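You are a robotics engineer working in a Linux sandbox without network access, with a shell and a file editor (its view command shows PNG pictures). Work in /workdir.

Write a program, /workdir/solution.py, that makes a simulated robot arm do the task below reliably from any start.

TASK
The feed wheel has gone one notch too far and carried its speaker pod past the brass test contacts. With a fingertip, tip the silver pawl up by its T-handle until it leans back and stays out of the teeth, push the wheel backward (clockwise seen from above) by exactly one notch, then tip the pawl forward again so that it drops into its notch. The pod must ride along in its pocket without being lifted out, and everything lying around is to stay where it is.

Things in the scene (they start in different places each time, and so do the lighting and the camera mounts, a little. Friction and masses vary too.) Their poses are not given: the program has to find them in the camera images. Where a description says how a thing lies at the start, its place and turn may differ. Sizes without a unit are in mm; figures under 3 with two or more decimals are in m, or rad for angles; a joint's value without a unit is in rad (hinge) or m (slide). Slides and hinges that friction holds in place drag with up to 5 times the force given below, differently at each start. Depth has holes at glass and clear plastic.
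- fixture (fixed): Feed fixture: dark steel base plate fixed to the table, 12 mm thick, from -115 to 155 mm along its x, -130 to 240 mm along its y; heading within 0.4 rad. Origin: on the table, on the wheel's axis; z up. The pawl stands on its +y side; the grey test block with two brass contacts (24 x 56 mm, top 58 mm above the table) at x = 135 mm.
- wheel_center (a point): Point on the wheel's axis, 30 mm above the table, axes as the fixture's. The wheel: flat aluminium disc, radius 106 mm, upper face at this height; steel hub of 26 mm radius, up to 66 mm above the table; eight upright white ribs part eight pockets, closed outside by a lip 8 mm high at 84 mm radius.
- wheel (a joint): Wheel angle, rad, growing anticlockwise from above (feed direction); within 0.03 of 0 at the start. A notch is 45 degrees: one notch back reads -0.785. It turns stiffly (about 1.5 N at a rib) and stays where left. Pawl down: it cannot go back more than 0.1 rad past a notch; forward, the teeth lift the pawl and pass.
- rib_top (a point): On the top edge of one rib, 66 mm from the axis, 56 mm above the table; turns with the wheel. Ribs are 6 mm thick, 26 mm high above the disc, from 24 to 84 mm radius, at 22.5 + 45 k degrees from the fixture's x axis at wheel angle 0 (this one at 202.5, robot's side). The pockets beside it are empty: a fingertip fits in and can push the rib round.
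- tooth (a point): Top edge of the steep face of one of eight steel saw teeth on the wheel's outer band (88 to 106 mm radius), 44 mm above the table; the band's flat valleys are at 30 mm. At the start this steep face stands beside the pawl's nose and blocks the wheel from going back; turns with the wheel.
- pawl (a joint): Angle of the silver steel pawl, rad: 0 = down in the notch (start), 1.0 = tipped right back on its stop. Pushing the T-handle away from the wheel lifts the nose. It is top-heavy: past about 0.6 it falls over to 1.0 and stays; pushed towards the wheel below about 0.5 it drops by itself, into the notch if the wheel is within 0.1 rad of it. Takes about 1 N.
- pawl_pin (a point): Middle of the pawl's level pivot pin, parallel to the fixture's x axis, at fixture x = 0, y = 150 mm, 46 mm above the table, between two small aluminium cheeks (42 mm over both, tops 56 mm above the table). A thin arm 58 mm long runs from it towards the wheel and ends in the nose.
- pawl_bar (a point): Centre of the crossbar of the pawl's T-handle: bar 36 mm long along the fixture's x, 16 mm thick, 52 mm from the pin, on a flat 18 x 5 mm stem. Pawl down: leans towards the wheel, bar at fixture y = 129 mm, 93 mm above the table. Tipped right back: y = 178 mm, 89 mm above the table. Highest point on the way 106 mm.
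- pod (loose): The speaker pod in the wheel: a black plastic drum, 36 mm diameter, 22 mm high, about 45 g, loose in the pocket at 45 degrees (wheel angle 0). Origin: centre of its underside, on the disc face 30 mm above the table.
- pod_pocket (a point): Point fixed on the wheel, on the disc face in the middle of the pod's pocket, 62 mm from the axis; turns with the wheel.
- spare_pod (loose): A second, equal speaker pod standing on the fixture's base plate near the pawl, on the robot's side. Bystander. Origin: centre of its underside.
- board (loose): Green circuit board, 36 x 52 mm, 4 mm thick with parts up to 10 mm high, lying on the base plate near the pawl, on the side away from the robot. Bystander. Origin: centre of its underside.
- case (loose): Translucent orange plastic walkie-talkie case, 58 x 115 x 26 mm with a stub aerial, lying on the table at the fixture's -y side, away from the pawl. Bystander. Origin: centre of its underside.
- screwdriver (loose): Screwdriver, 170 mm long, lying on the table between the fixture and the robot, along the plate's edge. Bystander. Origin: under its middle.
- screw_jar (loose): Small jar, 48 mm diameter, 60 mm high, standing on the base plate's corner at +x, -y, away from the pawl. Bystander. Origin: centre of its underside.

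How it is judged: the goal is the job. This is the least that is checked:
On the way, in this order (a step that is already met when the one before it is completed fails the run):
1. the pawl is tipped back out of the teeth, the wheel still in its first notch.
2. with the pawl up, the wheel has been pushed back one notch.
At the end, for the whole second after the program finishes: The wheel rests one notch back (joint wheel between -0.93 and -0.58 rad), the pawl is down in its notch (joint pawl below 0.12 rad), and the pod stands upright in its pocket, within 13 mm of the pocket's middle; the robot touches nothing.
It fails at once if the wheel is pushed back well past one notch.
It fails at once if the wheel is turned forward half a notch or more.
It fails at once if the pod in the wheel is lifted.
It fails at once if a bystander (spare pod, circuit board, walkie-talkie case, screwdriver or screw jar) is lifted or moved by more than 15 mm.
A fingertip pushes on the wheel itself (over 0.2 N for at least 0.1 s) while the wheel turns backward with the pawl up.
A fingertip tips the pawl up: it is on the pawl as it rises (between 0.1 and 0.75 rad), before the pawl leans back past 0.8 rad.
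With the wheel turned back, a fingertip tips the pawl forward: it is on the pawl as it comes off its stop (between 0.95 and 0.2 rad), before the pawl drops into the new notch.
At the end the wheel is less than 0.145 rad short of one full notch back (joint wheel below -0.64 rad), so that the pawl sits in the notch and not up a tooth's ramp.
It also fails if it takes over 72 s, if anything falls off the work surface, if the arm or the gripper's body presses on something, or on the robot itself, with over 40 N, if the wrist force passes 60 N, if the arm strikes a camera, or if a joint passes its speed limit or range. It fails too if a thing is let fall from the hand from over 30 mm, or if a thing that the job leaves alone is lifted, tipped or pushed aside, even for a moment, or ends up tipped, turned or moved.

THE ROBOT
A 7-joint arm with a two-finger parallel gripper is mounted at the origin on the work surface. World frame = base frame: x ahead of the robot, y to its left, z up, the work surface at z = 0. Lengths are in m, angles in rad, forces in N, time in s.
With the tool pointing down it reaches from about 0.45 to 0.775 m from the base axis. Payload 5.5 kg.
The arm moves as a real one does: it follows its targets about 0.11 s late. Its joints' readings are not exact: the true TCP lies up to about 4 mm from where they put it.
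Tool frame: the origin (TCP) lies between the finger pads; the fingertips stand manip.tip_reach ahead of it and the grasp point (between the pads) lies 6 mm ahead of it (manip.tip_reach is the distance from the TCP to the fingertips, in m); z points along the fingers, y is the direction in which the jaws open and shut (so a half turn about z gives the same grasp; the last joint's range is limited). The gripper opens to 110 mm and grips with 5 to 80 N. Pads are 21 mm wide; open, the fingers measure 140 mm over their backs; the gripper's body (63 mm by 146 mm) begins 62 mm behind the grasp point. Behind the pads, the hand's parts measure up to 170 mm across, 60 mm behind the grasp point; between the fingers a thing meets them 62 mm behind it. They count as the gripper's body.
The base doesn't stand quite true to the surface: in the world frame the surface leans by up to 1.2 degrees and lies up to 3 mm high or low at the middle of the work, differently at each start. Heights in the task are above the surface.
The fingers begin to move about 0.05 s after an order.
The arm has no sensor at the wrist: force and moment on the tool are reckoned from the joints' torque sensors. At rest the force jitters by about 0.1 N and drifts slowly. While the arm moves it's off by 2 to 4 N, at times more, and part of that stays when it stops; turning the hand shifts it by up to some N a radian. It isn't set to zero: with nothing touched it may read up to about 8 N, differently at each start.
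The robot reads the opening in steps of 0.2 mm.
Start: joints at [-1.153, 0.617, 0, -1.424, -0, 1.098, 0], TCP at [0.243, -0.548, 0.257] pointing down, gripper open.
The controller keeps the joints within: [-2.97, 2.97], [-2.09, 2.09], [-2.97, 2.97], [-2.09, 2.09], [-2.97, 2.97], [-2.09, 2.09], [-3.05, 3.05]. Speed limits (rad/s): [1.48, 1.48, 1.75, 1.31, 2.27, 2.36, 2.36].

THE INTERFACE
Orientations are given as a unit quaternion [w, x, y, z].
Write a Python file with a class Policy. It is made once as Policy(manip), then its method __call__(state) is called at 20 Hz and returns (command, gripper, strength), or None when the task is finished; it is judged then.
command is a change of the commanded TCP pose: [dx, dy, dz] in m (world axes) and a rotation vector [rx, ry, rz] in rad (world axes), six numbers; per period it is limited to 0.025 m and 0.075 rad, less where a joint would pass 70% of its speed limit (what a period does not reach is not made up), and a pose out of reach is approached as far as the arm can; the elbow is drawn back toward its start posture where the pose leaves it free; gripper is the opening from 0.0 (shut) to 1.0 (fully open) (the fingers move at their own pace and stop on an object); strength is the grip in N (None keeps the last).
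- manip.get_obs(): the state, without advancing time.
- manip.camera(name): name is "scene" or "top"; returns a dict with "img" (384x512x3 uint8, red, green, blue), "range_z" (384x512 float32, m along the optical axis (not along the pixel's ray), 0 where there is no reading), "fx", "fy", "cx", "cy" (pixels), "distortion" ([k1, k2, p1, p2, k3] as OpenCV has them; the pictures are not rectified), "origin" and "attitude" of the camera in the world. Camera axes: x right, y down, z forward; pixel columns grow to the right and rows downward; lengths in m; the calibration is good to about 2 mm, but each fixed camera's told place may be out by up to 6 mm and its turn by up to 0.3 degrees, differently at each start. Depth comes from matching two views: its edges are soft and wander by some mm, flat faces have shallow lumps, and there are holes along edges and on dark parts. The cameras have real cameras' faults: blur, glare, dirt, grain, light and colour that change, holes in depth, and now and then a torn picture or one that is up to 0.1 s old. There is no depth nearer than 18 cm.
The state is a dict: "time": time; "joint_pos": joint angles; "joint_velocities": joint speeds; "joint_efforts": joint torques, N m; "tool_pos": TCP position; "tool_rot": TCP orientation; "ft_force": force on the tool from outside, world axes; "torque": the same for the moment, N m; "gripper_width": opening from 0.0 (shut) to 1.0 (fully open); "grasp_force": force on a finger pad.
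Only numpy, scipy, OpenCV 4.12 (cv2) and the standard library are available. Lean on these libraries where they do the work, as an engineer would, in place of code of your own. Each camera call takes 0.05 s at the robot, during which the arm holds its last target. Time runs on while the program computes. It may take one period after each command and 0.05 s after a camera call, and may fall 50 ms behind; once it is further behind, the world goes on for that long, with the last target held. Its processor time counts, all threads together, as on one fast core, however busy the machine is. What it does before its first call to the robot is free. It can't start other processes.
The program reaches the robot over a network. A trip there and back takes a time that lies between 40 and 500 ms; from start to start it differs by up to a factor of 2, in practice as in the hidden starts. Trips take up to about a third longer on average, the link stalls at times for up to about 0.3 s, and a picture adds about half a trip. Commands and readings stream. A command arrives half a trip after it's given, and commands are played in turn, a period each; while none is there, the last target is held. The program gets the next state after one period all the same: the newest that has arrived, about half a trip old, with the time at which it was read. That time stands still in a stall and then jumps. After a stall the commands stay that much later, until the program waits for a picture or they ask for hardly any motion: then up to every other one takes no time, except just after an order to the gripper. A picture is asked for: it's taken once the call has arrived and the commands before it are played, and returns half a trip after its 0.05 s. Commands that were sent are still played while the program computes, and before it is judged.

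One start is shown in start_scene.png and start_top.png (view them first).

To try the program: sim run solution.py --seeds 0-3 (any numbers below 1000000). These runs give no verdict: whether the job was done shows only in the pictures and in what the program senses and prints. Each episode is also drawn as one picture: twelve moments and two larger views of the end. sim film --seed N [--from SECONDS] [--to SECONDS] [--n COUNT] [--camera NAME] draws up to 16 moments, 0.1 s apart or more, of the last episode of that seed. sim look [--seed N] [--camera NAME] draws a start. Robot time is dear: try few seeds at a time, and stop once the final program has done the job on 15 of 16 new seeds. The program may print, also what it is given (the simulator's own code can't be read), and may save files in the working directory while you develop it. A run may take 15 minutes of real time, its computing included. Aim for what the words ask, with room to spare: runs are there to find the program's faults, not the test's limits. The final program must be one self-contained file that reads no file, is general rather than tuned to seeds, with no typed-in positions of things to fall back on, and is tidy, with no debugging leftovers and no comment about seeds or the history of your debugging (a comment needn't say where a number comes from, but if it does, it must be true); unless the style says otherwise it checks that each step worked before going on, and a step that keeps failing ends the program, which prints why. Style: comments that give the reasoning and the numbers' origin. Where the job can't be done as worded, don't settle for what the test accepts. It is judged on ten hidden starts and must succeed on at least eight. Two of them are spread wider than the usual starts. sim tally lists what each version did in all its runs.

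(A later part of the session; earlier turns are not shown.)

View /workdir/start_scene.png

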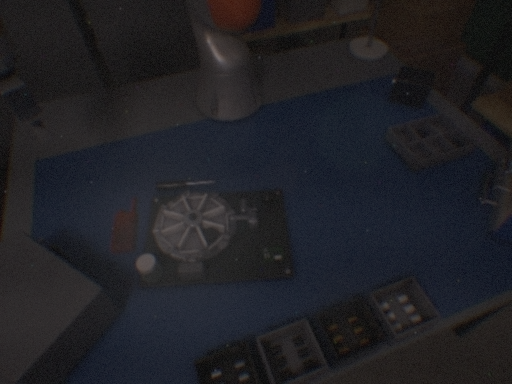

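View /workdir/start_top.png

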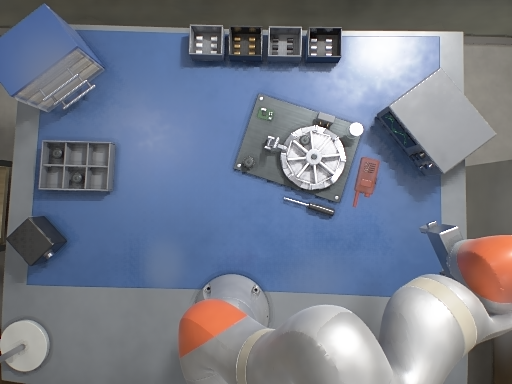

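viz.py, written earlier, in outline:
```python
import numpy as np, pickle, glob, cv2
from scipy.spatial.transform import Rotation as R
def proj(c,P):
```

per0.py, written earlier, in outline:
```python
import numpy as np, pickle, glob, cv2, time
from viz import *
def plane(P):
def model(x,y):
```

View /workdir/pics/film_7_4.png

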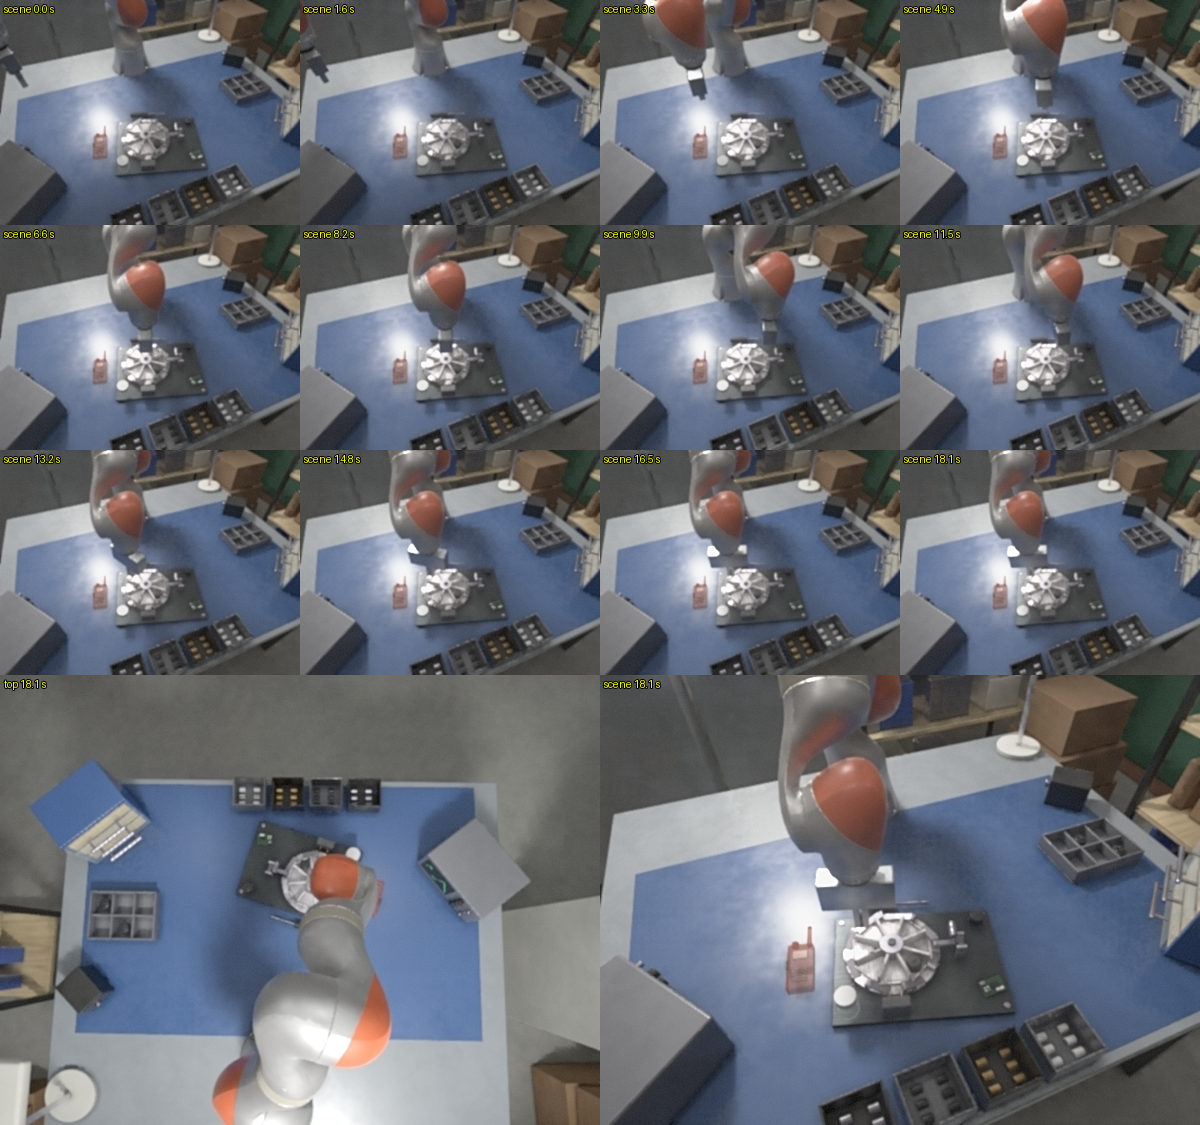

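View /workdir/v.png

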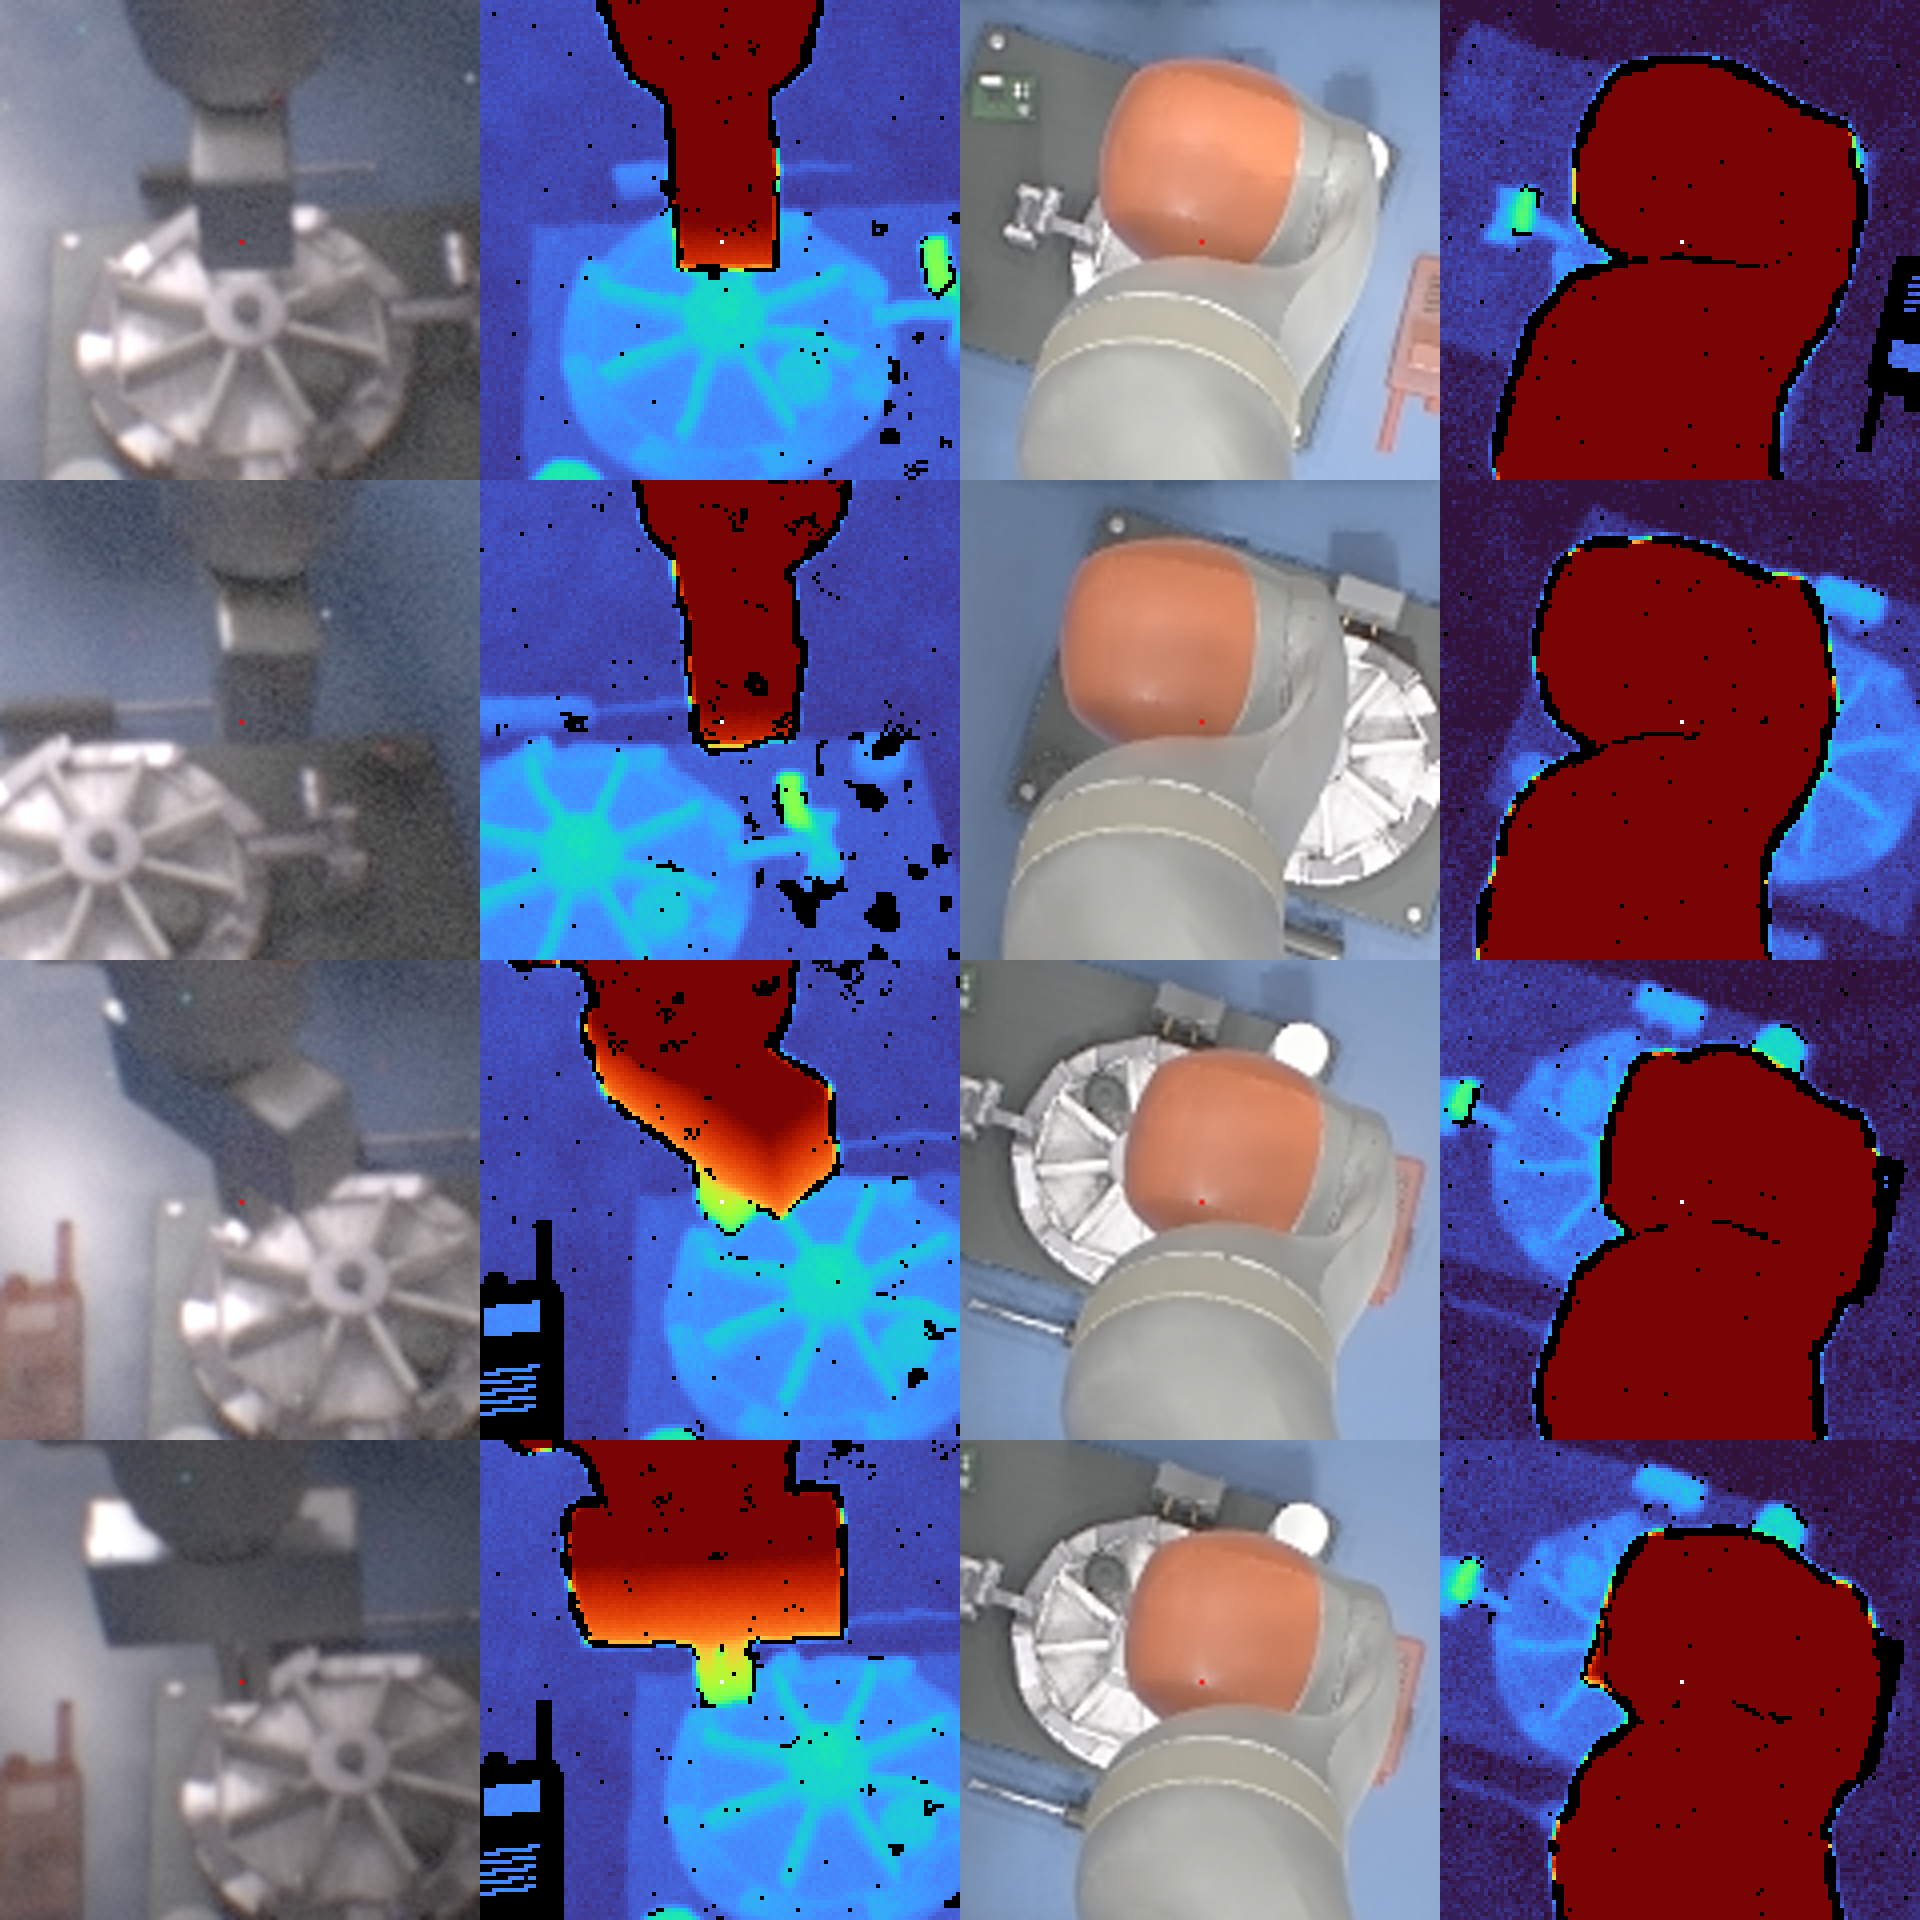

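```bash
cd /workdir; cat > v3.py <<'E'
from viz import *
from per0 import *
d,log,(x,y,a)=pickle.load(open('data/h584.pkl','rb'))
def plot(A,B,cx=0,cy=0,s=2000,n=480):
    im=np.full((n,n,3),255,np.uint8)
    for k in range(-30,31):
        col=(200,200,200) if k%5 else (255,120,120)
        u=int(n/2+(k*.01-cx)*s); v=int(n/2-(k*.01-cy)*s)
        cv2.line(im,(u,0),(u,n),col); cv2.line(im,(0,v),(n,v),col)
    for u,v in zip(A,B): cv2.circle(im,(int(n/2+(u-cx)*s),int(n/2-(v-cy)*s)),1,(0,0,0),-1)
    return im
rows=[]
for s in (d[1],d[3],d[4]):
    P=cloud(s['scene'][0]).reshape(-1,3); st=s['st']
    Q=(P-st['tool_pos'])@R.from_quat(st['tool_rot'],scalar_first=True).as_matrix()
    Q=Q[(abs(Q[:,:2])<.11).all(1)&(Q[:,2]<.03)&(Q[:,2]>-.17)]
    F=Q[Q[:,2]>-.04]
    rows.append(np.hstack([plot(Q[:,0],-Q[:,2],0,.05),plot(Q[:,1],-Q[:,2],0,.05),plot(Q[Q[:,2]>-.11,0],Q[Q[:,2]>-.11,1]),plot(F[:,0],F[:,1],s=6000)]))
cv2.imwrite('v.png',np.vstack(rows))
rows=[]
for f in sorted(glob.glob('data/p*.pkl'))[:4]:
    dd=pickle.load(open(f,'rb')); row=[]
    for cam in('top','scene'):
        P=cloud(dd[cam][0]); c=plane(P); _,x,y,a=find(P,c); P=P.reshape(-1,3)
        P[:,2]-=(P[:,0]-.6)*c[0]+P[:,1]*c[1]+c[2]
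        Q=(P-[x,y,0])@R.from_euler('z',a).as_matrix(); F=Q[abs(Q[:,0])<.012]; F=F[abs(F[:,1])<.3]; G=Q[abs(Q[:,1])<.012]; G=G[abs(G[:,0])<.3]
        row+=[plot(F[:,1],F[:,2],.09,.05)[100:380],plot(G[:,0],G[:,2],.06,.05)[100:380]]
    rows.append(np.hstack(row))
cv2.imwrite('v2.png',np.vstack(rows))
for s in log[::4]: print(round(s['time'],2),s['tool_pos'].round(3),s['ft_force'].round(1))
E
python3 v3.py
```

View /workdir/v.png

View /workdir/v2.png

```text
0.0 [ 0.243 -0.548  0.257] [-5.5 -1.3 -1.2]
1.03 [ 0.244 -0.548  0.257] [-5.5 -1.4 -1. ]
1.24 [ 0.246 -0.545  0.256] [-4.2 -1.9 -1.1]
1.45 [ 0.255 -0.534  0.256] [-4.2 -1.7  0.1]
1.65 [ 0.266 -0.52   0.256] [-3.7 -3.7 -3.6]
1.84 [ 0.283 -0.498  0.256] [-5.1 -1.1 -1.9]
2.05 [ 0.305 -0.47   0.255] [-5.6 -1.4 -1.4]
2.24 [ 0.328 -0.44   0.255] [-4.7  0.4 -1.9]
2.45 [ 0.356 -0.404  0.254] [-4.5 -2.2 -0.2]
2.65 [ 0.384 -0.368  0.254] [-5.  -0.7  0.1]
2.84 [ 0.412 -0.333  0.253] [-4.  -0.6 -2.1]
3.05 [ 0.442 -0.294  0.253] [-4.3 -0.9 -2.4]
3.24 [ 0.469 -0.259  0.252] [-5.3 -0.2 -2.8]
3.44 [ 0.496 -0.225  0.252] [-3.9 -0.3 -1.3]
3.65 [ 0.522 -0.192  0.251] [-3.5  1.8 -1.6]
3.85 [ 0.543 -0.164  0.251] [-4.2  1.  -1.5]
3.97 [ 0.554 -0.15   0.251] [-4.7  0.  -0.9]
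4.25 [ 0.571 -0.128  0.25 ] [-3.  -0.  -0.8]
4.45 [ 0.578 -0.12   0.25 ] [-4.8  1.1 -1.3]
4.64 [ 0.583 -0.113  0.25 ] [-4.5  0.9 -1.3]
4.85 [ 0.584 -0.112  0.25 ] [-4.6  0.3 -0.8]
5.05 [ 0.584 -0.112  0.25 ] [-4.3  0.5 -0.9]
5.25 [ 0.584 -0.112  0.249] [-4.3  0.3  0.5]
5.45 [ 0.584 -0.112  0.24 ] [-3.4  1.6  0.6]
5.65 [ 0.584 -0.112  0.224] [-4.9  0.2 -0.8]
5.85 [ 0.584 -0.112  0.204] [-3.3  0.4  0.4]
6.05 [ 0.584 -0.112  0.182] [-2.9  1.8 -1.3]
6.25 [ 0.584 -0.112  0.162] [-3.5  1.5  2.3]
6.45 [ 0.584 -0.112  0.147] [-4.3  1.7 -0.6]
6.65 [ 0.584 -0.112  0.14 ] [-4.1 -0.3  0.6]
6.84 [ 0.584 -0.112  0.14 ] [-3.  -0.1  1. ]
7.05 [ 0.584 -0.112  0.14 ] [-3.  -0.1  1. ]
8.09 [ 0.584 -0.112  0.14 ] [-2.7 -0.1  0.4]
8.29 [ 0.584 -0.108  0.14 ] [-3.3  0.3 -0.4]
8.5 [ 0.584 -0.097  0.142] [-4.1  0.3 -1.7]
8.7 [ 0.584 -0.082  0.143] [-3.7 -0.9 -0.8]
8.9 [ 0.584 -0.064  0.145] [-3.  -0.3  0.8]
9.1 [ 0.584 -0.047  0.147] [-3.6 -0.1  0.1]
9.3 [ 0.584 -0.033  0.149] [-5.1 -0.8 -1.4]
9.5 [ 0.584 -0.024  0.15 ] [-4.4  0.1 -0.2]
9.7 [ 0.584 -0.022  0.15 ] [-3.  -1.1 -0.5]
9.89 [ 0.584 -0.022  0.15 ] [-3.  -1.3 -0.5]
10.96 [ 0.584 -0.022  0.15 ] [-3.1 -1.1 -0.4]
11.16 [ 0.583 -0.024  0.149] [-3.2  2.3 -0.1]
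11.36 [ 0.579 -0.037  0.146] [-5.2  3.   0.7]
11.56 [ 0.571 -0.058  0.14 ] [-4.1  0.7 -1.9]
11.76 [ 0.562 -0.083  0.132] [-3.7  2.2 -1.8]
11.96 [ 0.552 -0.111  0.125] [-4.6  1.4 -1.5]
12.15 [ 0.544 -0.135  0.118] [-3.4  1.8 -0.9]
12.36 [ 0.537 -0.154  0.112] [-3.7  1.5  0.6]
12.56 [ 0.534 -0.162  0.11 ] [-3.2  0.5 -1.5]
12.76 [ 0.534 -0.162  0.11 ] [-3.4  1.4 -0.7]
12.96 [ 0.534 -0.162  0.11 ] [-3.5  1.3 -0.7]
13.99 [ 0.534 -0.162  0.11 ] [-3.2  1.4 -0.5]
14.19 [ 0.534 -0.162  0.11 ] [-3.1  1.3 -1. ]
14.39 [ 0.534 -0.162  0.11 ] [-3.6  1.4 -1.3]
14.58 [ 0.534 -0.162  0.11 ] [-3.  -0.5  0.3]
14.79 [ 0.534 -0.162  0.11 ] [-2.6 -1.  -0.5]
14.99 [ 0.534 -0.162  0.11 ] [-2.8 -0.3 -0.9]
15.19 [ 0.534 -0.162  0.11 ] [-1.5 -0.2 -0.8]
15.39 [ 0.534 -0.162  0.11 ] [-3.1 -0.3  0.1]
15.59 [ 0.534 -0.162  0.11 ] [-2.2 -0.3 -0.1]
15.78 [ 0.534 -0.162  0.11 ] [-2.2 -0.2  0.2]
```

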